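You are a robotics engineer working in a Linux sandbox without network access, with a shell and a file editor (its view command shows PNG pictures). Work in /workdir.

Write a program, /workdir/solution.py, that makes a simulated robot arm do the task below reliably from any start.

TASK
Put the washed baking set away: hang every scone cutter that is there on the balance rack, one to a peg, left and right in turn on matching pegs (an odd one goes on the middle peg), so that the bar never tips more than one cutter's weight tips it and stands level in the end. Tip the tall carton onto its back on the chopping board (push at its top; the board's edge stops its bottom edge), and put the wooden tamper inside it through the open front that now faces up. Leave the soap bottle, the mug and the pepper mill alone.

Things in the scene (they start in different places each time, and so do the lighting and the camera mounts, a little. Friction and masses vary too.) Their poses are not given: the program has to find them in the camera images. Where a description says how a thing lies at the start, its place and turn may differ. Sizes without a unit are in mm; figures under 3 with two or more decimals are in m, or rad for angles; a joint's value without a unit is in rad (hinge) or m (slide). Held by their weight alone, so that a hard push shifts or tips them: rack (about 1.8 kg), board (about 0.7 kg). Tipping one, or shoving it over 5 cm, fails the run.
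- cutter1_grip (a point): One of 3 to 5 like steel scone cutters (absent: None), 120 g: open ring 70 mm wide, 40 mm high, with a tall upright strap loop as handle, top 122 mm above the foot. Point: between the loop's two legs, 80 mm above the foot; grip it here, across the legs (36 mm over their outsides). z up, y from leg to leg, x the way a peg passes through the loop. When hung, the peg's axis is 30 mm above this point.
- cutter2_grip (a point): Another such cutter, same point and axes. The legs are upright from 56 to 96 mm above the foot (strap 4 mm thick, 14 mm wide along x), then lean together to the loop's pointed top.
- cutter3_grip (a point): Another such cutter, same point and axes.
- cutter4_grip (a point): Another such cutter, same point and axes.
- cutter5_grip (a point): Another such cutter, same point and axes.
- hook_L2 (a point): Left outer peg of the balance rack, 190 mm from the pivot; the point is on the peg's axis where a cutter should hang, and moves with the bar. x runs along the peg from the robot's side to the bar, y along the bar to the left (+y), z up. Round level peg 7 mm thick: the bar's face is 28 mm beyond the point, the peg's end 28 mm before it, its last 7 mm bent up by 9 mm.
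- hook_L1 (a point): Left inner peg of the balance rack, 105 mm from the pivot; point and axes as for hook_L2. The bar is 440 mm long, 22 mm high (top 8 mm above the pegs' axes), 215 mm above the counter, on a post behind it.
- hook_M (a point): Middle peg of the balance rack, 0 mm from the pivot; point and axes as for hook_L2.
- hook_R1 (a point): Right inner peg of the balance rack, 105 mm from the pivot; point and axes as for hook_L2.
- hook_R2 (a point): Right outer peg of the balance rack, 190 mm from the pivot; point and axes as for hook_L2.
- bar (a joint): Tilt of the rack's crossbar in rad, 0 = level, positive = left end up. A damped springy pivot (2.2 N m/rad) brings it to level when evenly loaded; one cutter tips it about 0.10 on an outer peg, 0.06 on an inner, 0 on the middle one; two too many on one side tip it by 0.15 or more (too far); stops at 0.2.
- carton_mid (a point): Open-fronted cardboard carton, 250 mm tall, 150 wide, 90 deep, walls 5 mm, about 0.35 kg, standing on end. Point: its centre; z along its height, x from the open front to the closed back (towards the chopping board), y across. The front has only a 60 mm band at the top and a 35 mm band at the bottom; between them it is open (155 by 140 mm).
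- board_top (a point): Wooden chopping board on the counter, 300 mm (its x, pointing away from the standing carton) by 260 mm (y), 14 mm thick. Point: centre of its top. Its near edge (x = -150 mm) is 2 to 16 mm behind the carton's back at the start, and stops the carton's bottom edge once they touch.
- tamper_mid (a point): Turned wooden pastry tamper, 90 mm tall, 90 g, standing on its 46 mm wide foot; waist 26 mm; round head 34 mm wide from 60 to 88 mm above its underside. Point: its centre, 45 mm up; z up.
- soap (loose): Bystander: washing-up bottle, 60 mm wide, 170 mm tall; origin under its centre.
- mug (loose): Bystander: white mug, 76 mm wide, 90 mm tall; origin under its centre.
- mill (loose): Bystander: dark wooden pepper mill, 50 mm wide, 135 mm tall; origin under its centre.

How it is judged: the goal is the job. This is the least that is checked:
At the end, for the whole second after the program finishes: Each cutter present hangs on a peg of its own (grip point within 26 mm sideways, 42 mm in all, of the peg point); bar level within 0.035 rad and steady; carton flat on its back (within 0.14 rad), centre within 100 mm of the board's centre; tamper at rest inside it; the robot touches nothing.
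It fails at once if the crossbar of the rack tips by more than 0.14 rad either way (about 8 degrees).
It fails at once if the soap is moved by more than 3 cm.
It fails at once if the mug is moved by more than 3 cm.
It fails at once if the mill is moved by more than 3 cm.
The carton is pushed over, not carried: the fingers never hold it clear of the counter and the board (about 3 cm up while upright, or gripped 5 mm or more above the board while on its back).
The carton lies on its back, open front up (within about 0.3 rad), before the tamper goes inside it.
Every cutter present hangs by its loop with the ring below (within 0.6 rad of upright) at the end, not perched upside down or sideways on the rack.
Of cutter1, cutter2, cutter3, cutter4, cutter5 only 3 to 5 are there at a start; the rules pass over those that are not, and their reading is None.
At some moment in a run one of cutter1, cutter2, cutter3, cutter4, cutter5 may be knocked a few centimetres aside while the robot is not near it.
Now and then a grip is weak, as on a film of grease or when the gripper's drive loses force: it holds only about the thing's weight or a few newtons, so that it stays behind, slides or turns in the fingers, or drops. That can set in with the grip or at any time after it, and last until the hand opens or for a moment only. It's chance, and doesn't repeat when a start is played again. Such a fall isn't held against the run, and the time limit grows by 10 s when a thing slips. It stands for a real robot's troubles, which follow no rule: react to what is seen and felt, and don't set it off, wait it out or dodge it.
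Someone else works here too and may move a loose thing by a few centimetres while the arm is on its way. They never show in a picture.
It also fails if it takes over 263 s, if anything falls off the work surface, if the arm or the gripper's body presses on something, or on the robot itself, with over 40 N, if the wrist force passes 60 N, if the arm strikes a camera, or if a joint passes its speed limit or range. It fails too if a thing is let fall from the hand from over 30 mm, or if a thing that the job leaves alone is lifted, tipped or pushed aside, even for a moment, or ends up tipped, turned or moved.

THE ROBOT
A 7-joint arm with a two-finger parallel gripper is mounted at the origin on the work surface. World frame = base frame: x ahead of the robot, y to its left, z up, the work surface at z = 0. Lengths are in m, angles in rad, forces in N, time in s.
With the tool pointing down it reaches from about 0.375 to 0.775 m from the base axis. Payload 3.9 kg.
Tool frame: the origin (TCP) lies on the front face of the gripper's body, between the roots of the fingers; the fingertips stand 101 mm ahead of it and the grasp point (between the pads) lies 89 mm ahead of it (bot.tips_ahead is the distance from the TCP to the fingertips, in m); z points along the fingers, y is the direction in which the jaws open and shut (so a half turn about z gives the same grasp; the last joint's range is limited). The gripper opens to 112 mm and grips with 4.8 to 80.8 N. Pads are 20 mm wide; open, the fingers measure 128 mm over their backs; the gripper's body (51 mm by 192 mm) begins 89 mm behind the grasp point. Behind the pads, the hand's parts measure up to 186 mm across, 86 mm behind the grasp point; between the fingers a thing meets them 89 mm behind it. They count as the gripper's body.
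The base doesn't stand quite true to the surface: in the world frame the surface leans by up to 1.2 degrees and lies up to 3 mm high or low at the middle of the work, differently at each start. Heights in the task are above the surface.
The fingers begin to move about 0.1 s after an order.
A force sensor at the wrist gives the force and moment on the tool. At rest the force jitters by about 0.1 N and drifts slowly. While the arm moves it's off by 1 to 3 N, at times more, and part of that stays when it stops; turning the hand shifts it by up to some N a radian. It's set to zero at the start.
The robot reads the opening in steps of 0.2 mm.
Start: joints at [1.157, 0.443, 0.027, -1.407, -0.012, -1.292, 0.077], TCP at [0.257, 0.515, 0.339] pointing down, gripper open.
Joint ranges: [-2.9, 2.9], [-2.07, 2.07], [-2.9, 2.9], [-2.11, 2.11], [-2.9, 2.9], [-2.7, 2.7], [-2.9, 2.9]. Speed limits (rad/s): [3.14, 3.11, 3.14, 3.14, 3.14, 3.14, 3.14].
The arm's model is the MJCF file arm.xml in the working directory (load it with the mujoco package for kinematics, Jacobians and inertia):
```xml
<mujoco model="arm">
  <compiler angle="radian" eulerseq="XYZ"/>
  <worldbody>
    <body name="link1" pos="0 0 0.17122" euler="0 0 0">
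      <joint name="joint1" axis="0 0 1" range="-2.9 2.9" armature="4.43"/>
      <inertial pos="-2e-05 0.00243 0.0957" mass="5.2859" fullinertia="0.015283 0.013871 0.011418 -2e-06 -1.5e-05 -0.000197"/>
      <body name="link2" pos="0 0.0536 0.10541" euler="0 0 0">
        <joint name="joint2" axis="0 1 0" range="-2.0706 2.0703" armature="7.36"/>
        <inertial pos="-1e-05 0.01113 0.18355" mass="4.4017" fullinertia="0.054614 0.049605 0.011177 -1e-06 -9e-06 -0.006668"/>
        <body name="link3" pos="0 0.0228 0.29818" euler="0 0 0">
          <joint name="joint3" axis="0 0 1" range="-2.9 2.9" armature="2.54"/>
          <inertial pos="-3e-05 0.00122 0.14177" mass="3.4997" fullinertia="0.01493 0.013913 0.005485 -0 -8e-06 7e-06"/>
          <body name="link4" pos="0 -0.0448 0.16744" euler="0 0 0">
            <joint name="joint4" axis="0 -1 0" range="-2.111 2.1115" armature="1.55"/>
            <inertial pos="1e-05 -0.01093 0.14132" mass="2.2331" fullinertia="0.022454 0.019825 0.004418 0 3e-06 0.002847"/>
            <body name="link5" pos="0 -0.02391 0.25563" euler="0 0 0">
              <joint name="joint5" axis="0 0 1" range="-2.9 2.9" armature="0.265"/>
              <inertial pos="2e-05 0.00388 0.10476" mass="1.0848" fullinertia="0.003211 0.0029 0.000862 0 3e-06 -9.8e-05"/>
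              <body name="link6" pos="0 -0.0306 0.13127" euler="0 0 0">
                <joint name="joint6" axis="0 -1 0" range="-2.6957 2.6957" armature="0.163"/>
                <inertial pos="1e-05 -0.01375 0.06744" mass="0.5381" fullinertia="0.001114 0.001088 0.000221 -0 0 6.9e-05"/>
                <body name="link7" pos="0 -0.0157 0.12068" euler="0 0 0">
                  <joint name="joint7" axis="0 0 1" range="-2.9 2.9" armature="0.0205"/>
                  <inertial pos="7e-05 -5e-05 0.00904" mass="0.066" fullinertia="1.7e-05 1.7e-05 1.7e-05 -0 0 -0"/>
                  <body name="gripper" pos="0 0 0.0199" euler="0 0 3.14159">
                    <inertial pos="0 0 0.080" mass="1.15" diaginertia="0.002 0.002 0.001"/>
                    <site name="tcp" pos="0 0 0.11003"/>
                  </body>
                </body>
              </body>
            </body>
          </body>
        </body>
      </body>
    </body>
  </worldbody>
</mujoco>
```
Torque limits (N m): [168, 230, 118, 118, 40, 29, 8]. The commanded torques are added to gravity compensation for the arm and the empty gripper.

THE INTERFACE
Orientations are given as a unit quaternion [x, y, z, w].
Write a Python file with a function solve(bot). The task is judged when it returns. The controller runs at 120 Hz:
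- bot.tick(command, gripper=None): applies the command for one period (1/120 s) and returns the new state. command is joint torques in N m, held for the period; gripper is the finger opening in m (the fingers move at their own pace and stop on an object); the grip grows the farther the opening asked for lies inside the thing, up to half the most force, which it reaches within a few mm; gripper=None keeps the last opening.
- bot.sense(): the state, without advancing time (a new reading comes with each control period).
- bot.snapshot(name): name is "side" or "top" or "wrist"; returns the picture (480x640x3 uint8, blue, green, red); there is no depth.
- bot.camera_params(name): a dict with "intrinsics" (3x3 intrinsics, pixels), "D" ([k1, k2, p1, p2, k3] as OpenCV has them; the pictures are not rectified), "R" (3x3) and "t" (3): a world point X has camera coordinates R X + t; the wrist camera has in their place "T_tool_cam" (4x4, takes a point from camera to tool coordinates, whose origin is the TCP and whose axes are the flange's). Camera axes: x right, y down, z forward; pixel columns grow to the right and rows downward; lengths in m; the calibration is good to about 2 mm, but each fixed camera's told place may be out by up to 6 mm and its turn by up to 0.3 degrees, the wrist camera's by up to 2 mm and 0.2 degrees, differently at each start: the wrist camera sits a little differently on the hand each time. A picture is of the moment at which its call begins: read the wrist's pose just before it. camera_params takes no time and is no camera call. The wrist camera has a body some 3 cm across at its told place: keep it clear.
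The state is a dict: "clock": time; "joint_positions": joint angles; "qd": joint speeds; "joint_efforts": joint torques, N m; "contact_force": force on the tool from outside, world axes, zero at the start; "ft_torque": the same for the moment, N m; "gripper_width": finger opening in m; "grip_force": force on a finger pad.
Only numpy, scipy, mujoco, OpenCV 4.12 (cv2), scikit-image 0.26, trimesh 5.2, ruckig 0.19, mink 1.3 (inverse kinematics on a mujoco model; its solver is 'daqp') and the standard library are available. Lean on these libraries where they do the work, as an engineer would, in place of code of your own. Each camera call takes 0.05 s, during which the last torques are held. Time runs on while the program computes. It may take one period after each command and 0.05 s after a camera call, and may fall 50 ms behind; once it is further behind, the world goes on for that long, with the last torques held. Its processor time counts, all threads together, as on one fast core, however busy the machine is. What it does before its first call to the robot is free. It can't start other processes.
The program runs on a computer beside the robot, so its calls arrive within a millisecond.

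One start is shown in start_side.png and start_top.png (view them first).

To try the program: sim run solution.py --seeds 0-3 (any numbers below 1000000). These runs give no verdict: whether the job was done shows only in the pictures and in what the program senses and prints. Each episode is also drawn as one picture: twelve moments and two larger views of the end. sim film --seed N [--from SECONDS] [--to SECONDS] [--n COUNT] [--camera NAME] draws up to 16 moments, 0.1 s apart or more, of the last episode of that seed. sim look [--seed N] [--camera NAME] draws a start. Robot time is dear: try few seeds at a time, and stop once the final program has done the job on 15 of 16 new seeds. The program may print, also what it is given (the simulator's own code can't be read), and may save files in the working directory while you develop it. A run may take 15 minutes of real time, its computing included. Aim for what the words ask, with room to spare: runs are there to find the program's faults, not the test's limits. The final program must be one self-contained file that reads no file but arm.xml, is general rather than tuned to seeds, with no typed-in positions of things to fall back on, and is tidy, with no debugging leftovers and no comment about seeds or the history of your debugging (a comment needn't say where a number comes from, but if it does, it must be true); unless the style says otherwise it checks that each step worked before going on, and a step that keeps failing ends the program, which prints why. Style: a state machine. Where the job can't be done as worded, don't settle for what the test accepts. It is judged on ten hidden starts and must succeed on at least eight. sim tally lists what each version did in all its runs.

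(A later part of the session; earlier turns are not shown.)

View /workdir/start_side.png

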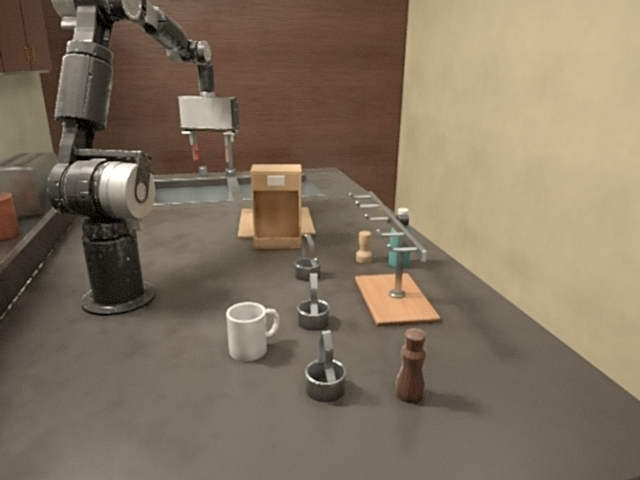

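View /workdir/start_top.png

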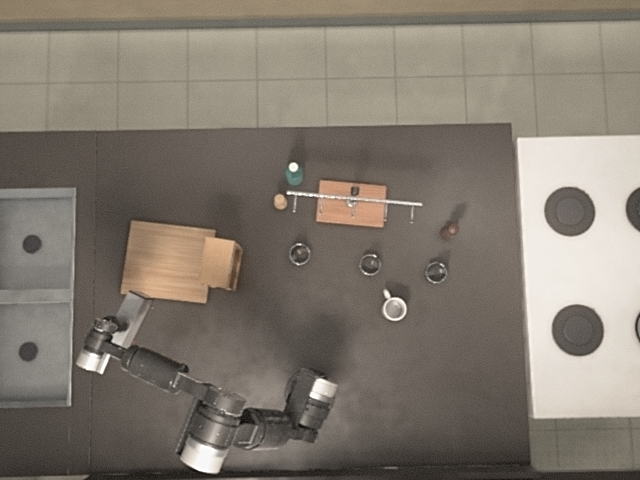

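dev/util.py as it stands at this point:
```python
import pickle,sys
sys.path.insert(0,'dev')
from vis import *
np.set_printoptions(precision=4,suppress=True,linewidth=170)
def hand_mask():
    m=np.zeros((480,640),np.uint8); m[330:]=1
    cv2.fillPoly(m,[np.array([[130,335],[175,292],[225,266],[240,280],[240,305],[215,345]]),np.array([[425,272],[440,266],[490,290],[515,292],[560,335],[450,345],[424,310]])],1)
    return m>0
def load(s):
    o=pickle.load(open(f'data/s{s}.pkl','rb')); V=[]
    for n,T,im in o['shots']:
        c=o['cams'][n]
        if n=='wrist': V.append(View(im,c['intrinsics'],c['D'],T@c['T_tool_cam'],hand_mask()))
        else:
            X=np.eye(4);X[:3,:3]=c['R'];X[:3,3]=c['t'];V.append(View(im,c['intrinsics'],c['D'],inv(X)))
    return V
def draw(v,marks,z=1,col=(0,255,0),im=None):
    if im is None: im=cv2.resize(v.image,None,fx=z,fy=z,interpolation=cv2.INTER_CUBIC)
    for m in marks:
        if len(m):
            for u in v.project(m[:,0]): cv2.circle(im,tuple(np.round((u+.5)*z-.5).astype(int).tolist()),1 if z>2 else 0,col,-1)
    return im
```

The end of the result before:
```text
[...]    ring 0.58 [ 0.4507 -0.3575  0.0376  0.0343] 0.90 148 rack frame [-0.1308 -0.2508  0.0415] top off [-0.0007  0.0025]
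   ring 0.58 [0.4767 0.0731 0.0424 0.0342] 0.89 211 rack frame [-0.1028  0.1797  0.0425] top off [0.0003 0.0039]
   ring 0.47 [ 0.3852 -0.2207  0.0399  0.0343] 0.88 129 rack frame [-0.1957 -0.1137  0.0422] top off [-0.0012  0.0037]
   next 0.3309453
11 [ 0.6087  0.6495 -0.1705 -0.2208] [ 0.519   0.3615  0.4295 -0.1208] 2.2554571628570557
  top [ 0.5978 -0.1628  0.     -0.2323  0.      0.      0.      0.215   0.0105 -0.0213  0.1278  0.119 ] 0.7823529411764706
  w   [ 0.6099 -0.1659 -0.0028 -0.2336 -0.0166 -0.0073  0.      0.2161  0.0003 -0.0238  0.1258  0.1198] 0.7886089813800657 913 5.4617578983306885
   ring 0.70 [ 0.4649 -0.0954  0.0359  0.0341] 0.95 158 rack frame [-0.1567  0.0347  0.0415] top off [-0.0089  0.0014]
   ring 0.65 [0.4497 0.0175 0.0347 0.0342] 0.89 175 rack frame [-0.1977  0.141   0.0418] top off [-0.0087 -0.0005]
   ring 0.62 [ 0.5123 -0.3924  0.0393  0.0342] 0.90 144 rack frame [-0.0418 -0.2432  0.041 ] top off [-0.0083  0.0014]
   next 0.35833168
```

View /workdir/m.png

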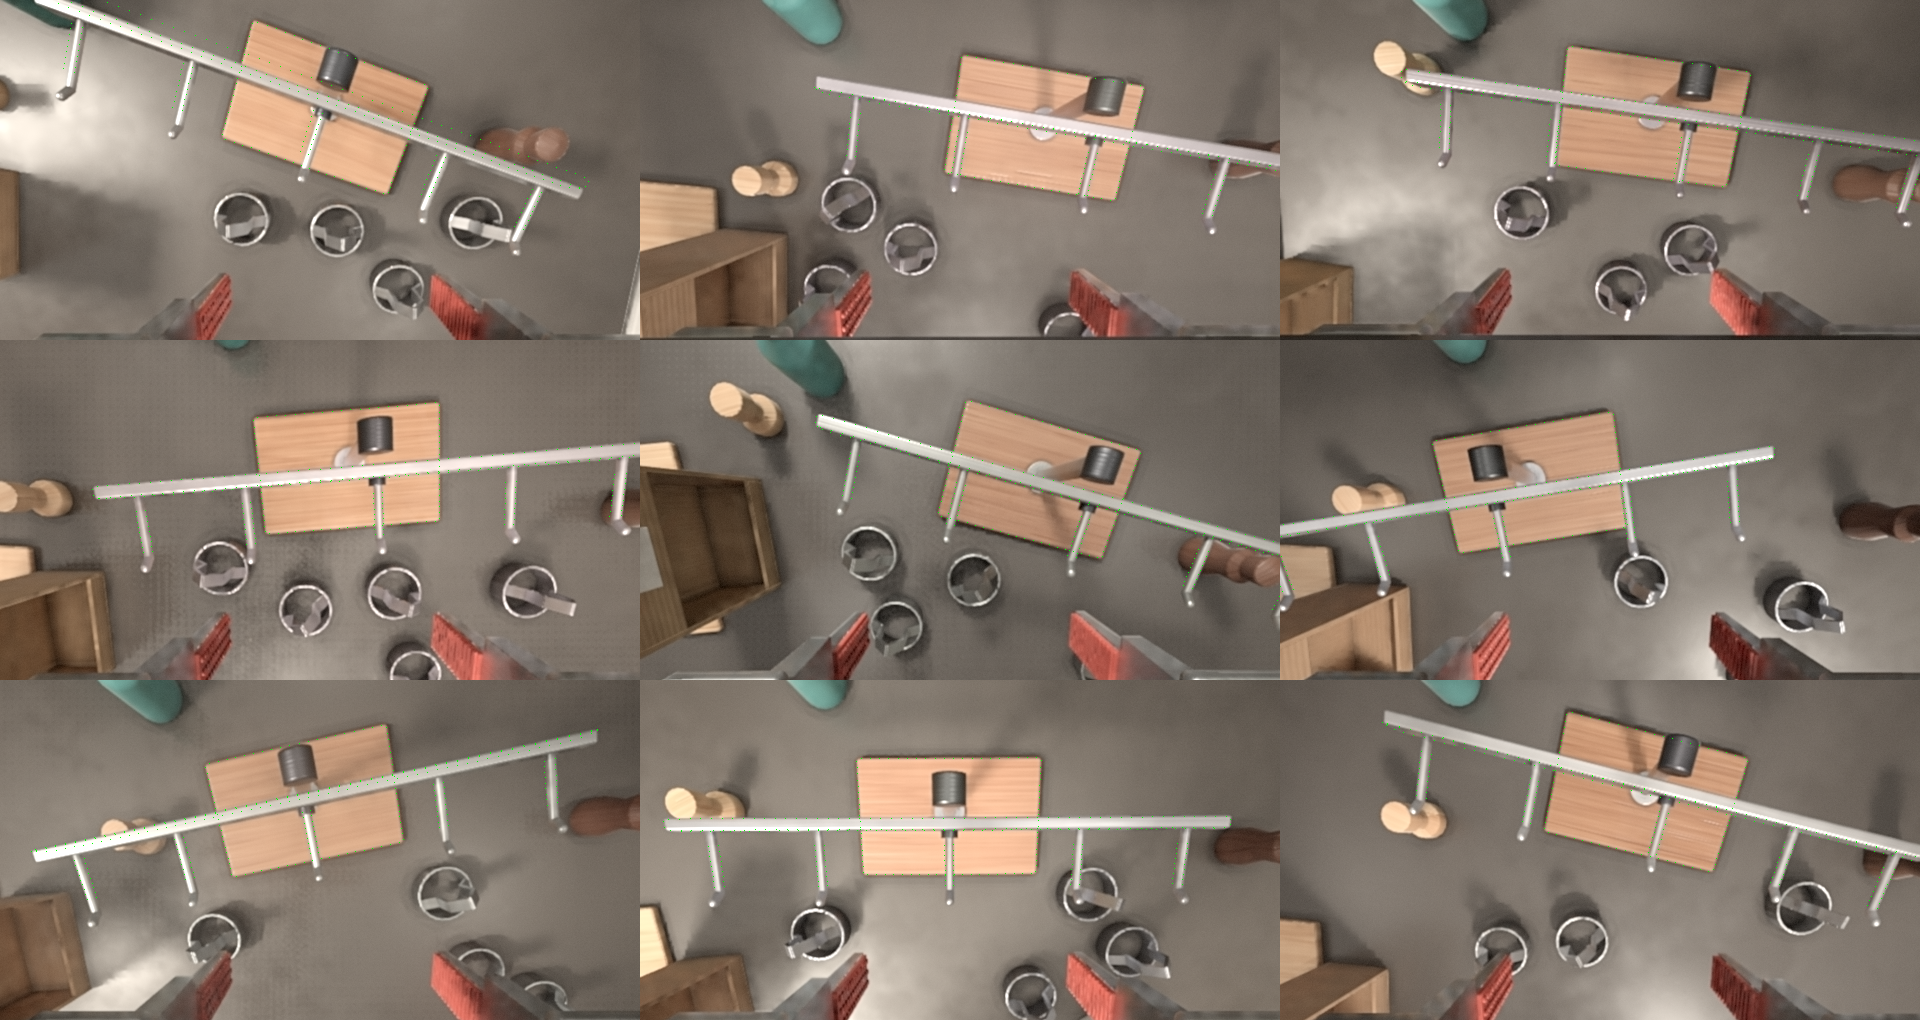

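```bash
cd /workdir; cat > dev/t3.py <<'E'
from util import *
z=lambda im,f:cv2.resize(im,None,fx=f,fy=f,interpolation=cv2.INTER_CUBIC)
V=load(2);V5=load(5);V7=load(7)
a=[z(V[9].image[0:100,160:260],5),z(V[8].image[95:195,70:170],5),z(V[3].image[160:260,520:620],5),z(V7[5].image[20:120,60:160],5)]
b=[z(V[1].image[210:260,330:380],10),z(V[1].image[80:180,160:260],5),z(V[8].image[215:315,325:425],5),z(V7[5].image[190:290,285:385],5)]
cv2.imwrite('m.png',np.vstack([np.hstack(a),np.hstack(b)]))
E
python3 dev/t3.py
```

View /workdir/m.png

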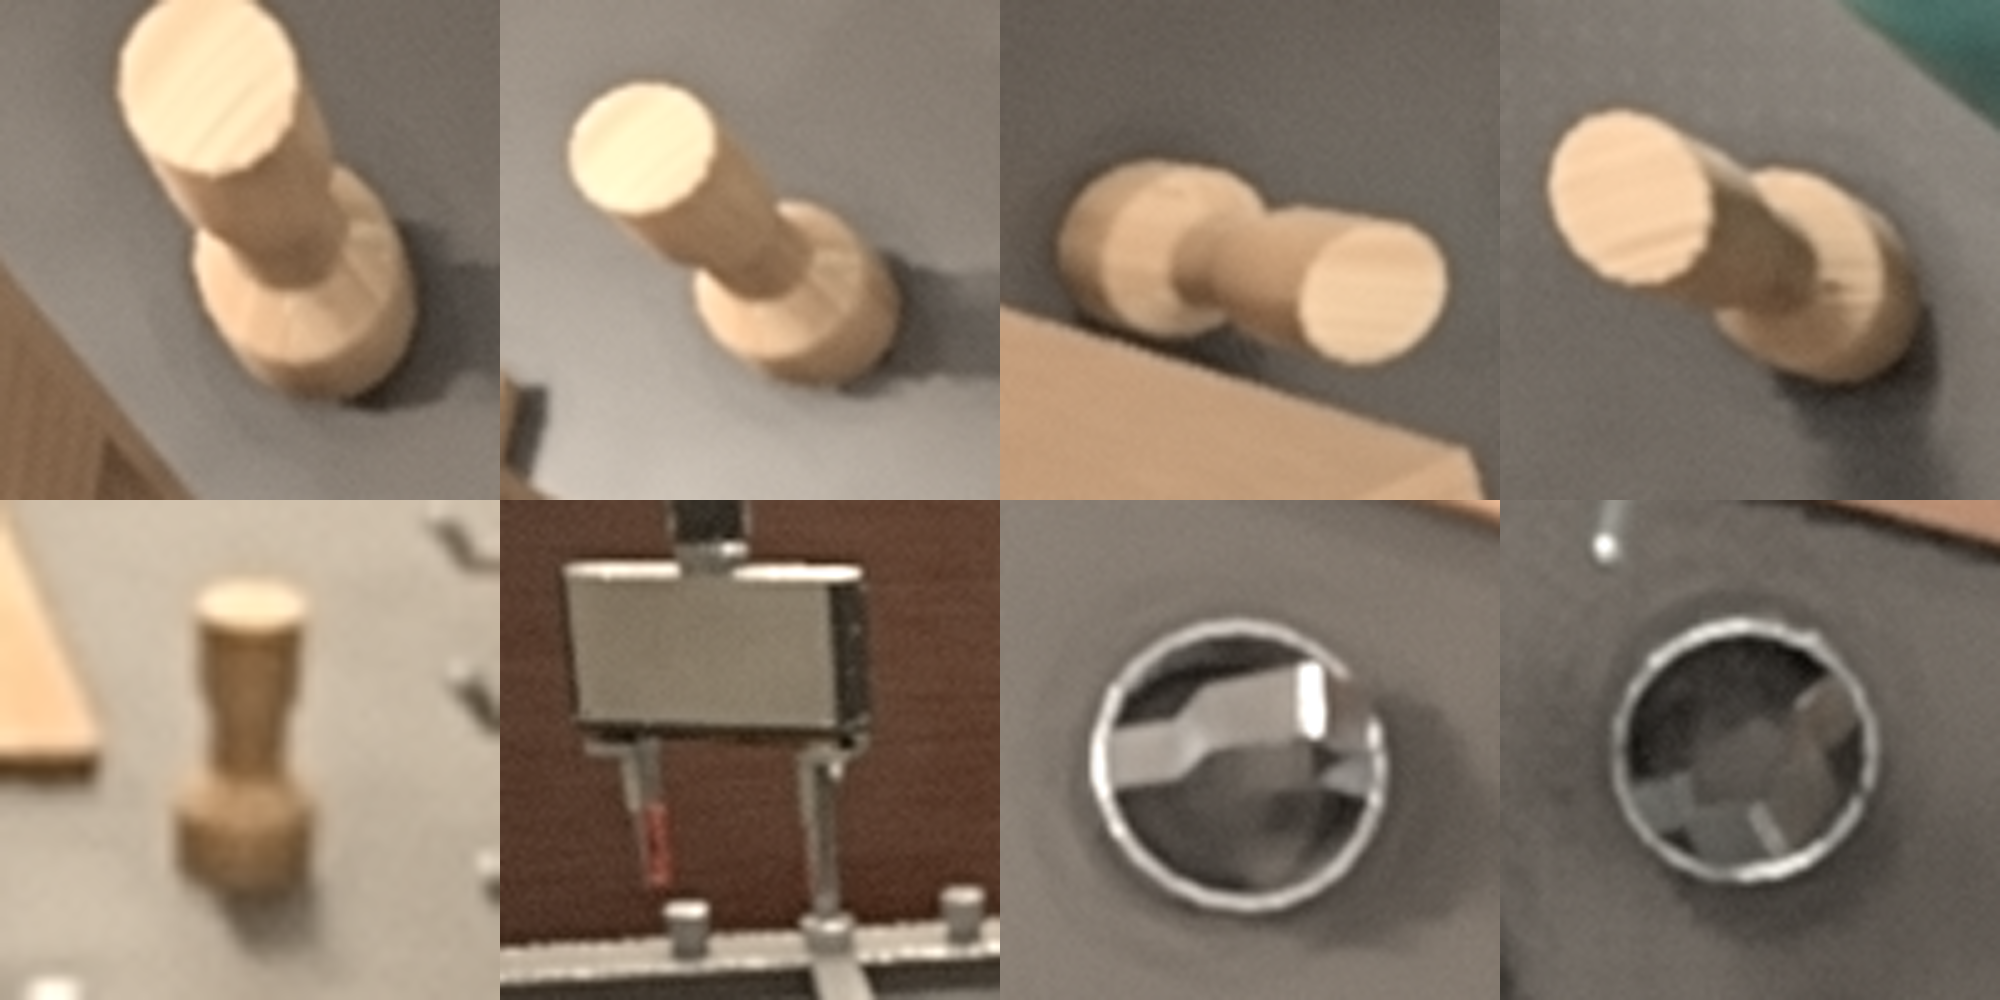

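```bash
cd /workdir; mkdir -p src; cat > src/a_head.py <<'E'
"""Put the baking set away: tip the carton, stow the tamper, hang the cutters.

The job is a state machine (class Job).  Things are found roughly in the top
picture, then located by fitting their edges to wrist pictures.  All poses are
4x4 matrices in the counter's frame, which is measured during the survey.
"""
import itertools

import cv2
import mink
import mujoco
import numpy as np
import ruckig
from numpy.linalg import inv, norm
from scipy.optimize import least_squares, linear_sum_assignment
from scipy.spatial.transform import Rotation

cv2.setNumThreads(1)

DT = 1 / 120
GRASP_AHEAD = 0.089             # from the TCP to the point between the pads
OPEN = 0.112

CUTTER_GRIP = 0.080             # heights above the cutter's foot
CUTTER_HANG = 0.110
RIM_HEIGHT, RIM_RADIUS = 0.040, 0.0342
LOOP_WIDTH = 0.036
CUTTER_WEIGHT = 0.120 * 9.81

PEGS = {'L2': 0.190, 'L1': 0.105, 'M': 0.0, 'R1': -0.105, 'R2': -0.190}
PEG_HEIGHT = 0.215
PIVOT_STIFFNESS = 2.2
BAR = np.array([[0.028, -0.220, -0.014], [0.036, 0.220, 0.008]])           # about the middle peg's point
RACK_BASE = np.array([[-0.025, -0.120, 0.0], [0.125, 0.120, 0.0105]])      # about the spot below that point

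BOARD = np.array([0.300, 0.260, 0.014])
CARTON = np.array([0.090, 0.150, 0.250])
CARTON_WALL = 0.005
CARTON_MOUTH = (-0.090, 0.065)  # the opening's extent along the carton's z

TAMPER = np.array([[0.023, 0.0], [0.023, 0.021], [0.013, 0.030], [0.013, 0.052], [0.017, 0.060], [0.017, 0.090]])
TAMPER_GRIP = 0.074
BYSTANDERS = {'soap': (0.030, 0.170), 'mug': (0.038, 0.090), 'mill': (0.025, 0.135)}    # radius, height


# ---------------------------------------------------------------- geometry

def frame(x=0.0, y=0.0, z=0.0, yaw=0.0, pitch=0.0, roll=0.0):
    T = np.eye(4)
    T[:3, :3] = Rotation.from_euler('ZYX', [yaw, pitch, roll]).as_matrix()
    T[:3, 3] = x, y, z
    return T


def apply(T, points):
    return np.asarray(points) @ T[:3, :3].T + T[:3, 3]


def shifted(T, offset):
    return frame(*offset) @ T


def heading(T):
    return np.arctan2(T[1, 0], T[0, 0])


def wrap(angle, period=2 * np.pi):
    return (angle + period / 2) % period - period / 2


def between(A, B, share):
    """The pose a share of the way along the straight move from A to B."""
    T = np.eye(4)
    turn = Rotation.from_matrix(B[:3, :3] @ A[:3, :3].T).as_rotvec()
    T[:3, :3] = Rotation.from_rotvec(share * turn).as_matrix() @ A[:3, :3]
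    T[:3, 3] = A[:3, 3] + share * (B[:3, 3] - A[:3, 3])
    return T


def separation(A, B):
    """Distance between two poses, with a radian counted as 0.25 m."""
    return max(norm(A[:3, 3] - B[:3, 3]), 0.25 * Rotation.from_matrix(A[:3, :3] @ B[:3, :3].T).magnitude())


def hand_at(point, yaw, pitch=0.0):
    """Hand pose with the grasp point at `point`, fingers down; pitch leans the body back from the camera's side."""
    return frame(*point, yaw, -pitch, np.pi)


def offsets(reach, step, heights=(0.0,)):
    """A square grid of horizontal displacements, at each of some heights."""
    line = np.arange(-round(reach / step), round(reach / step) + 1) * step
    return np.array(list(itertools.product(line, line, heights)))


def hand_boxes(opening):
    """Boxes (low and high corner, about the grasp point) round the two fingers and their roots."""
    w = opening / 2
    right = np.array([[[-0.0105, w, -0.030], [0.0105, w + 0.009, 0.012]],
                      [[-0.0130, w, -0.089], [0.0130, w + 0.019, -0.030]]])
    return np.concatenate([right, np.sort(right * [1, -1, 1], axis=1)])

E
cat > src/b_vision.py <<'E'

# ---------------------------------------------------------------- pictures

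class View:
    """A picture with its camera's pose T, prepared for finding edges and thin bright ridges."""

    def __init__(self, image, camera, T, hidden=()):
        self.K, self.D, self.T = np.asarray(camera['intrinsics'], float), np.asarray(camera['D'], float), T
        self.lab = cv2.cvtColor(image.astype(np.float32) / 255, cv2.COLOR_BGR2Lab)
        smooth = cv2.GaussianBlur(self.lab, (0, 0), 0.7)
        gx, gy = (cv2.Sobel(smooth, cv2.CV_32F, *d, scale=1 / 8) for d in ((1, 0), (0, 1)))
        self.edges = cv2.merge([cv2.transform(a * b, np.ones((1, 3))) for a, b in ((gx, gx), (gx, gy), (gy, gy))])
        self.ridges = curvature(self.lab[..., 0])
        self.clear = np.ones(image.shape[:2], np.float32)
        for corners in hidden:
            cv2.fillConvexPoly(self.clear, cv2.convexHull(np.int32(self.project(corners))), 0)
        self.clear = cv2.erode(self.clear, np.ones((7, 7)))

    @property
    def eye(self):
        return self.T[:3, 3]

    def project(self, points):
        """Pixels of points; plain numpy, as the searches project millions of them."""
        c = (points - self.eye) @ self.T[:3, :3]
        xy = np.clip(c[..., :2] / np.maximum(c[..., 2:], 1e-3), -2, 2)
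        x, y = xy[..., :1], xy[..., 1:]
        r2 = x * x + y * y
        k1, k2, p1, p2, k3 = self.D
        xy = xy * (1 + r2 * (k1 + r2 * (k2 + r2 * k3)) + 2 * (p1 * y + p2 * x)) + r2 * [p2, p1]
        return xy * self.K.diagonal()[:2] + self.K[:2, 2]

    def on_plane(self, pixel, z):
        ray = self.T[:3, :3] @ [*cv2.undistortPoints(np.array([[pixel]], float), self.K, self.D)[0, 0], 1]
        return self.eye + ray * (z - self.eye[2]) / ray[2]

    @staticmethod
    def sample(layer, pixels):
        return cv2.remap(layer, pixels.astype(np.float32), None, cv2.INTER_LINEAR)

    def sees(self, points):
        return self.sample(self.clear, self.project(points)[None])[0] > 0.99

    def plan(self, layer, cells, z):
        """The layer redrawn on a grid of cells at height z."""
        return self.sample(layer, self.project(np.dstack([cells, np.full(cells.shape[:2], z)])))

    def normals(self, marks):
        pixels = self.project(marks[:, 0])
        along = self.project(marks[:, 1]) - pixels
        return pixels, along[:, ::-1] * [-1, 1] / (norm(along, axis=1, keepdims=True) + 1e-9)

    def strength(self, pixels, normals, ridge):
        """How strong an edge or ridge with the given normal is at each pixel."""
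        across, along = split(self.sample(self.ridges if ridge else self.edges, pixels), normals)
        if not ridge:
            across, along = np.sqrt(np.abs(across)), np.sqrt(np.abs(along))
        return np.maximum(across - np.abs(along), 0) * (self.sample(self.clear, pixels) > 0.99)


def curvature(light):
    light = cv2.GaussianBlur(light, (0, 0), 1.0)
    return cv2.merge([cv2.Sobel(light, cv2.CV_32F, *d, scale=-1 / 4) for d in ((2, 0), (1, 1), (0, 2))])


def split(tensor, normal):
    """The parts of a symmetric tensor (xx, xy, yy) along a normal and square to it."""
    x, y = np.float32(normal[..., 0]), np.float32(normal[..., 1])
    across = tensor[..., 0] * (x * x) + tensor[..., 1] * (2 * x * y) + tensor[..., 2] * (y * y)
    return across, tensor[..., 0] + tensor[..., 2] - across


# ---------------------------------------------------------------- shapes
# A shape is a function from the eye's place in the thing's frame to the marks
# seen from there: (edge marks, ridge marks).  A mark is a point and a second
# point just beside it that gives the edge's direction.

NO_MARKS = np.zeros((0, 2, 3))


def segment(a, b, step):
    a, b = np.array(a, float), np.array(b, float)
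    count = max(int(norm(b - a) / step), 2)
    points = a + (np.arange(count)[:, None] + 0.5) / count * (b - a)
    return np.stack([points, points + (b - a) / norm(b - a) * 1e-4], 1)


def outline(corners, step):
    return np.concatenate([segment(a, b, step) for a, b in zip(corners, np.roll(corners, -1, 0))])


def top_outline(low, high, step):
    return outline([[low[0], low[1], high[2]], [high[0], low[1], high[2]], high, [low[0], high[1], high[2]]], step)


def circle(radius, z, count):
    angle = np.arange(count)[:, None] * 2 * np.pi / count + [0, 0.002]
    return np.stack([radius * np.cos(angle), radius * np.sin(angle), np.full_like(angle, z)], -1)


def box_edges(box, eye, step):
    faces = (eye - box) * [[-1], [1]] > 0
    marks = [NO_MARKS]
    for (i, j), a, b in itertools.product(((0, 1), (1, 2), (2, 0)), (0, 1), (0, 1)):
        if faces[a, i] or faces[b, j]:
            ends = box.copy()
            ends[:, i], ends[:, j] = box[a, i], box[b, j]
            marks.append(segment(*ends, step))
    return np.concatenate(marks)


def unhidden(marks, eye, inside):
    """The marks whose sight line doesn't pass through the solid."""
    rays = eye - marks[:, 0]
    rays /= norm(rays, axis=1, keepdims=True)
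    return marks[~inside(marks[:, :1] + np.arange(0.002, 0.12, 0.002)[:, None] * rays[:, None]).any(1)]


def board_shape(eye):
    return top_outline(BOARD * [-0.5, -0.5, 0], BOARD * [0.5, 0.5, 1], 0.012), NO_MARKS


def carton_shape(eye):
    marks = box_edges(np.array([-CARTON / 2, CARTON / 2]), eye, 0.010)
    x, y = -CARTON[0] / 2, CARTON[1] / 2 - CARTON_WALL
    if eye[0] < x - 0.3 * norm(eye[1:]):
        low, high = CARTON_MOUTH
        marks = np.concatenate([marks, outline([[x, -y, low], [x, y, low], [x, y, high], [x, -y, high]], 0.008)])
    return marks, NO_MARKS


def base_shape(eye):
    return top_outline(*RACK_BASE, 0.008), NO_MARKS


def bar_shape(eye):
    marks = [box_edges(BAR, eye, 0.008)]
    for y in PEGS.values():
        side = np.array([0, -eye[2], eye[1] - y]) * 0.0033 / np.hypot(eye[2], eye[1] - y)
        marks += [segment([-0.019, y, 0] + s, [0.018, y, 0] + s, 0.003) for s in (side, -side)]
    return np.concatenate(marks), NO_MARKS


def rim_shape(eye):
    return NO_MARKS, circle(RIM_RADIUS, RIM_HEIGHT, 60)


STRAP = np.array([[0.033, 0.041], [0.018, 0.057], [0.018, 0.097], [0.002, 0.122]])      # outer face: y, z


def inside_strap(points):
    x, y, z = np.moveaxis(np.abs(points), -1, 0)
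    depth = np.interp(z, STRAP[:, 1], STRAP[:, 0], left=-1, right=-1) - y
    return (x < 0.0065) & (depth > 0.0005) & (depth < 0.005)


def strap_shape(eye):
    marks = [segment([x, s * a[0], a[1]], [x, s * b[0], b[1]], 0.0025 if a[0] != b[0] else 0.008)
             for x in (-0.007, 0.007) for s in (-1, 1) for a, b in zip(STRAP, STRAP[1:])]
    marks += [segment([-0.007, s * y, z], [0.007, s * y, z], 0.003) for s in (-1, 1) for y, z in STRAP[2:]]
    return unhidden(np.concatenate(marks), eye, inside_strap), NO_MARKS


def cutter_shape(eye):
    return strap_shape(eye)[0], unhidden(rim_shape(eye)[1], eye, inside_strap)


def inside_tamper(points):
    radius = np.interp(points[..., 2], TAMPER[:, 1], TAMPER[:, 0], left=0, right=0)
    return norm(points[..., :2], axis=-1) < radius - 0.0004


def tamper_shape(eye):
    marks = [circle(*TAMPER[i], count) for i, count in ((0, 28), (1, 28), (5, 40))]
    for a, b in (TAMPER[0:2], TAMPER[2:4], TAMPER[4:6]):
        for side in (-1, 1):
            angle = np.arctan2(eye[1], eye[0]) + side * np.arccos(min(a[0] / norm(eye[:2]), 1))
            x, y = a[0] * np.cos(angle), a[0] * np.sin(angle)
            step = 0.003 * norm(eye) / max(norm(eye[:2]), 1e-3)
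            if step < 0.015:
                marks.append(segment([x, y, a[1]], [x, y, b[1]], step))
    return unhidden(np.concatenate(marks), eye, inside_tamper), NO_MARKS


# ---------------------------------------------------------------- matching shapes to pictures

def evidence(views, shape, T, shifts=np.zeros((1, 3))):
    """Support (0 to 1) that the pictures give the shape at pose T moved by each of the shifts."""
    total, count = np.zeros(len(shifts)), 0
    for view in views:
        for ridge, marks in enumerate(shape(apply(inv(T), view.eye))):
            if len(marks):
                marks = apply(T, marks)
                strength = view.strength(view.project(marks[:, 0] + shifts[:, None]), view.normals(marks)[1], ridge)
                total += (strength / (strength + 2)).sum(1)
                count += max(view.sees(marks[:, 0]).sum(), len(marks) / 2)
    return total / max(count, 1)


def search(views, shape, poses, shifts=np.zeros((1, 3))):
    """The best supported of the poses, each tried with all the shifts."""
    scores = np.array([evidence(views, shape, T, shifts) for T in poses])
    i, j = np.unravel_index(scores.argmax(), scores.shape)
    return shifted(poses[i], shifts[j])


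def nearest_edges(view, marks, ridge, reach):
    """For each mark: the pixel of the best edge within reach across it, its normal, and a weight."""
    steps = np.arange(-reach - 0.5, reach + 0.6, 0.5)
    pixels, normals = view.normals(marks)
    profile = view.strength(pixels[:, None] + steps[:, None] * normals[:, None], normals[:, None], ridge)
    before, here, after = profile[:, :-2], profile[:, 1:-1], profile[:, 2:]
    peaks = (here > before) & (here >= after) & (before > 0) & (after > 0) & (here > 0.5)
    pick = np.arange(len(marks)), (peaks * here / (here + 3) * np.exp(-0.5 * (steps[1:-1] / reach) ** 2)).argmax(1)
    before, here, after = before[pick], here[pick], after[pick]
    shift = steps[1:-1][pick[1]] + np.clip(0.25 * (after - before) / (2 * here - before - after + 1e-6), -0.25, 0.25)
    return pixels + shift[:, None] * normals, normals, peaks[pick] * np.sqrt(here / (here + 3))


def fit(views, parts, spread, reaches=(4, 2.5, 1.5)):
    """Parameters, about zero with the given spread, that lay parts(*p) = [(shape, pose), ...] on the pictures."""
    spread = np.array(spread, float)
    free = spread > 0
    expand = np.diag(spread)[:, free]
    x = np.zeros(free.sum())
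    for reach in reaches:
        matches = [(view, k, marks[:, 0], *nearest_edges(view, apply(T, marks), ridge, reach))
                   for view in views for k, (shape, T) in enumerate(parts(*expand @ x))
                   for ridge, marks in enumerate(shape(apply(inv(T), view.eye))) if len(marks)]

        def residuals(x):
            placed = parts(*expand @ x)
            terms = [x]
            for view, k, points, pixels, normals, weights in matches:
                error = ((view.project(apply(placed[k][1], points)) - pixels) * normals).sum(1)
                terms.append(weights * error / (1 + (3 * error / reach) ** 2) ** 0.35)
            return np.concatenate(terms)

        x = least_squares(residuals, x, max_nfev=6, ftol=1e-3).x
    return expand @ x


def refine(views, shape, T, spread, reaches=(4, 2.5, 1.5)):
    """Fit one rigid shape; spread is for (x, y, z, yaw, pitch, roll) along the counter's axes."""
    def moved(x, y, z, *turn):
        return frame(*(T[:3, 3] + [x, y, z]), *turn) @ shifted(T, -T[:3, 3])

    return moved(*fit(views, lambda *p: [(shape, moved(*p))], spread, reaches))


def turned(T, yaw):
    return frame(*T[:3, 3], yaw) @ shifted(T, -T[:3, 3])


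# ---------------------------------------------------------------- finding things

def cells(low, high, step):
    return np.stack(np.meshgrid(np.arange(low[0], high[0], step), np.arange(low[1], high[1], step), indexing='ij'), -1)


WORK_AREA = (0.15, -0.72), (0.90, 0.80)
COARSE_STEP = 0.005
COARSE = cells(*WORK_AREA, COARSE_STEP)


def woodiness(view):
    """0 to 1 by how much warmer in colour than the counter a pixel is, whether lit or shaded."""
    light, a, b = cv2.split(cv2.GaussianBlur(view.lab, (0, 0), 0.8))
    chroma = np.hypot(a, b) / (light + 16) * (a > 0) * (b > 0)
    counter = view.plan(chroma, COARSE, 0)[view.plan(view.clear, COARSE, 0) > 0.99]
    return np.clip((chroma - np.percentile(counter, 35) - 0.03) / 0.07, 0, 1).astype(np.float32)


def find_slab(wood, size, margin=0.02):
    """Pose of the rectangle of this size that best matches a plan of woodiness."""
    half = int((norm(size) / 2 + margin) / COARSE_STEP)
    around = np.stack(np.mgrid[-half:half + 1, -half:half + 1], -1) * COARSE_STEP
    found = []
    for yaw in np.arange(-np.pi / 2, np.pi / 2, 0.05):
        outside = (np.abs(around @ frame(yaw=yaw)[:2, :2]) - size / 2).max(-1)
        inner, outer = (outside < 0) & (outside > -2 * margin), (outside >= 0) & (outside < margin)
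        kernel = np.float32(inner / inner.sum() - outer / outer.sum())
        score = cv2.filter2D(wood, -1, kernel, borderType=cv2.BORDER_CONSTANT)
        found.append((score.max(), *COARSE.reshape(-1, 2)[score.argmax()], 0, yaw))
    return frame(*max(found)[1:])


def find_board_and_carton(top, side):
    rough = find_slab(top.plan(woodiness(top), COARSE, BOARD[2]), BOARD[:2])
    board = search([top], board_shape, [turned(rough, a + b) for a in (0, np.pi / 2) for b in np.arange(-0.1, 0.11, 0.02)],
                   offsets(0.04, 0.004))
    board = refine([top], board_shape, board, [0.01, 0.01, 0, 0.05, 0, 0])
    found = []
    for board in (board, turned(board, np.pi)):
        behind = board @ frame(-(BOARD[0] + CARTON[0]) / 2 - 0.009, 0, CARTON[2] / 2)
        shifts = cells((-0.021, -0.090), (0.022, 0.091), 0.003).reshape(-1, 2) @ board[:3, :2].T
        carton = search([top], carton_shape, [turned(behind, a) for a in np.arange(-0.16, 0.17, 0.04)], shifts)
        carton = refine([top], carton_shape, carton, [0.01, 0.01, 0, 0.05, 0, 0], (2, 1.5))
        found.append((evidence([top], carton_shape, carton)[0], board, carton))
    return max(found, key=lambda f: f[0])


class Rack:
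    """The rack's pose (on the counter, below the middle peg's point) and the bar's tilt."""

    def __init__(self, T, tilt=0.0):
        self.T, self.tilt = T, tilt
        self.bar = T @ frame(z=PEG_HEIGHT, roll=tilt)
        self.parts = [(base_shape, T), (bar_shape, self.bar)]

    def peg(self, name):
        return apply(self.bar, [0, PEGS[name], 0])

    def fitted(self, views, spread, reaches=(4, 2.5, 1.5)):
        """The rack refitted; spread is for (x, y, z, yaw, pitch, roll, tilt)."""
        def moved(*p):
            return Rack(self.T @ frame(*p[:6]), self.tilt + p[6])

        return moved(*fit(views, lambda *p: moved(*p).parts, spread, reaches))

    def followed(self, views):
        """The rack as it is now: the bar may have any tilt and the base may have crept a little."""
        racks = [Rack(self.T, tilt) for tilt in np.arange(-0.15, 0.151, 0.0075)]
        rack = max(racks, key=lambda r: evidence(views, bar_shape, r.bar, offsets(0.001, 0.001)).max())
        return rack.fitted(views, [0.001, 0.001, 0, 0.003, 0, 0, 0.02], (3, 2, 1.5))

    def evidence(self, views):
        return evidence(views, bar_shape, self.bar)[0]


def find_rack(top, board):
    wood = top.plan(woodiness(top), COARSE, RACK_BASE[1, 2])
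    wood[(np.abs((COARSE - board[:2, 3]) @ board[:2, :2] + [0.05, 0]) < [0.24, 0.17]).all(-1)] = 0
    centre = find_slab(wood, np.ptp(RACK_BASE, axis=0)[:2])
    rough = centre @ frame(-RACK_BASE[:, 0].mean())
    rough = search([top], base_shape, [turned(rough, a) for a in np.arange(-0.1, 0.11, 0.02)], offsets(0.015, 0.003))
    return Rack(rough).fitted([top], [0.01, 0.01, 0, 0.05, 0, 0, 0], (2.5, 1.5))


def find_rims(view, low, high, z=RIM_HEIGHT, step=0.002):
    """(score, x, y) of each thin bright circle of a cutter's size at height z, best first."""
    pad = RIM_RADIUS + 0.005
    grid = cells(np.array(low) - pad, np.array(high) + pad, step)
    pixels_per_cell = view.K[0, 0] * step / (view.eye[2] - z)
    light = view.plan(cv2.GaussianBlur(view.lab[..., 0], (0, 0), 0.4 * pixels_per_cell), grid, z)
    ridges = curvature(light) * (cv2.erode(view.plan(view.clear, grid, z), np.ones((3, 3))) > 0.99)[..., None]
    score = np.zeros(light.shape, np.float32)
    for angle in np.arange(12) * np.pi / 12:
        normal = np.array([np.cos(angle), np.sin(angle)])
        across, along = split(ridges, normal)
        strength = np.maximum(across - np.abs(along), 0)
        for dx, dy in np.outer([1, -1], normal) * RIM_RADIUS / step:
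            score += cv2.warpAffine(strength / (strength + 1.2), np.float32([[1, 0, dx], [0, 1, dy]]), score.shape[::-1]) / 24
    rims = []
    while score.max() > 0.3:
        i, j = np.unravel_index(score.argmax(), score.shape)
        rims.append((score[i, j], *grid[i, j]))
        cv2.circle(score, (int(j), int(i)), int(0.05 / step), 0, -1)
    return rims


def locate_cutter(view, x, y, z=0.0):
    """Pose of an upright cutter whose rim was found near (x, y), from a wrist picture."""
    T = refine([view], rim_shape, frame(x, y, z), [0.005, 0.005, 0.004, 0, 0, 0])
    T = search([view], strap_shape, [turned(T, yaw) for yaw in np.arange(-np.pi / 2, np.pi / 2, 0.035)])
    return refine([view], cutter_shape, T, [0.002, 0.002, 0.002, 0.05, 0, 0], (2, 1.5))


def blobs(view, mask, z):
    """(area in m2, centre, mean lightness) of the patches of a mask that lie in the work area, taken at height z."""
    count, labels, stats, centres = cv2.connectedComponentsWithStats(mask.astype(np.uint8))
    found = []
    for k in range(1, count):
        centre = view.on_plane(centres[k], z)
        area = stats[k, cv2.CC_STAT_AREA] * ((view.eye[2] - z) / view.K[0, 0]) ** 2
        if area > 2e-4 and (centre[:2] > WORK_AREA[0]).all() and (centre[:2] < WORK_AREA[1]).all():
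            found.append((area, centres[k], np.median(view.lab[..., 0][labels == k])))
    return found

E
cat > dev/util.py <<'E'
import pickle,sys,glob,time
for f in ('a_head','b_vision'): exec(compile(open(f'src/{f}.py').read(),f,'exec'))
np.set_printoptions(precision=4,suppress=True,linewidth=170)
BODY=np.array([[-.0255,-.096,-.175],[.0255,.096,-.085]])
def corners(b): return np.array(list(itertools.product(*b.T)))
def mkview(n,T,im,c,w=0.112):
    if n=='wrist':
        G=T@frame(z=GRASP_AHEAD)
        v=View(im,c,T@c['T_tool_cam'],[apply(G,corners(b)) for b in [*hand_boxes(w),np.array([[-.1,-.15,-.1],[.0255,.15,-.083]])]])
    else:
        X=np.eye(4);X[:3,:3]=c['R'];X[:3,3]=c['t'];v=View(im,c,inv(X))
    v.image=im; return v
def load(s):
    o=pickle.load(open(f'data/s{s}.pkl','rb'))
    return [mkview(n,T,im,o['cams'][n]) for n,T,im in o['shots']]
def draw(v,parts,z=1,col=(0,255,0),im=None):
    if im is None: im=cv2.resize(v.image,None,fx=z,fy=z,interpolation=cv2.INTER_CUBIC)
    for shape,T in parts:
      for m in shape(apply(inv(T),v.eye)):
        if len(m):
            for u in v.project(apply(T,m[:,0])): cv2.circle(im,tuple(np.round((u+.5)*z-.5).astype(int).tolist()),1 if z>1 else 0,col,-1)
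    return im
def crop(v,parts,P,r=50,z=3):
    im=draw(v,parts,z); u=(v.project(np.array([P]))[0]*z).astype(int)
    return cv2.getRectSubPix(im,(2*r*z,2*r*z),tuple(map(float,u)))
def tile(ims,n,name='m.png'):
    ims=ims+[ims[0]*0]*(-len(ims)%n); cv2.imwrite(name,np.vstack([np.hstack(ims[i:i+n]) for i in range(0,len(ims),n)]))
def pr(T): return np.r_[T[:3,3],Rotation.from_matrix(T[:3,:3]).as_euler('ZYX')]
E
cat > dev/t4.py <<'E'
exec(open('dev/util.py').read())
ims=[];cs=[]
for s in (2,4,5,6,7,8,9,10,11):
    V=load(s); top=V[0]; W=V[4:7] if s!=2 else V[6:9]
    t0=time.time()
    q,board,carton=find_board_and_carton(top,V[1]); t1=time.time()
    rack=find_rack(top,board); t2=time.time()
    print(s,'carton',q,pr(inv(board)@carton),'board',evidence([top],board_shape,board),'rack',rack.evidence([top]),t1-t0,t2-t1)
    ims.append(draw(top,[(board_shape,board),(carton_shape,carton)]+rack.parts,2)[220:640,200:860])
    T=search(W,base_shape,[rack.T],offsets(.016,.002,(-.006,0,.006)))
    r=Rack(T).fitted(W,[.01,.01,.01,.02,0,0,0],(3,2)); 
    T=search(W,bar_shape,[r.bar],offsets(.007,.001,(-.002,0,.002)))
    r=Rack(shifted(r.T,T[:3,3]-r.bar[:3,3])).fitted(W,[.01,.01,.01,.02,.02,.02,0],(5,3,2,1.5))
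    print('   rack',pr(r.T),r.evidence(W),time.time()-t2)
    S=r.T@inv(frame(*r.T[:2,3],0,heading(r.T)))
    for v in V: v.T=inv(S)@v.T
    r=Rack(inv(S)@r.T)
    t0=time.time();print('   tilt',[round(r.followed([v]).tilt,4) for v in W],time.time()-t0)
    t0=time.time();rims=find_rims(top,*WORK_AREA);print('   top rims',[round(float(a[0]),2) for a in rims],time.time()-t0)
    al=[]
    for v in V[4:-1]:
        for sc,x,y in find_rims(v,(.25,-.6),(.7,.2)):
            if sc<.5: print('     weak',round(sc,2),round(x,3),round(y,3)); continue
            t0=time.time();T=locate_cutter(v,x,y); al.append((T,sc,evidence([v],strap_shape,T)[0],time.time()-t0))
            if s in(7,9,10):cs.append(crop(v,[(cutter_shape,T)],T[:3,3]+[0,0,.06],40,3))
    al.sort(key=lambda a:a[0][1,3])
    for T,sc,e,t in al: print('     ',pr(T)[:4],'%.2f %.2f %.2f'%(sc,e,t))
tile(ims,3);tile(cs,8,'m2.png')
E
python3 dev/t4.py
```

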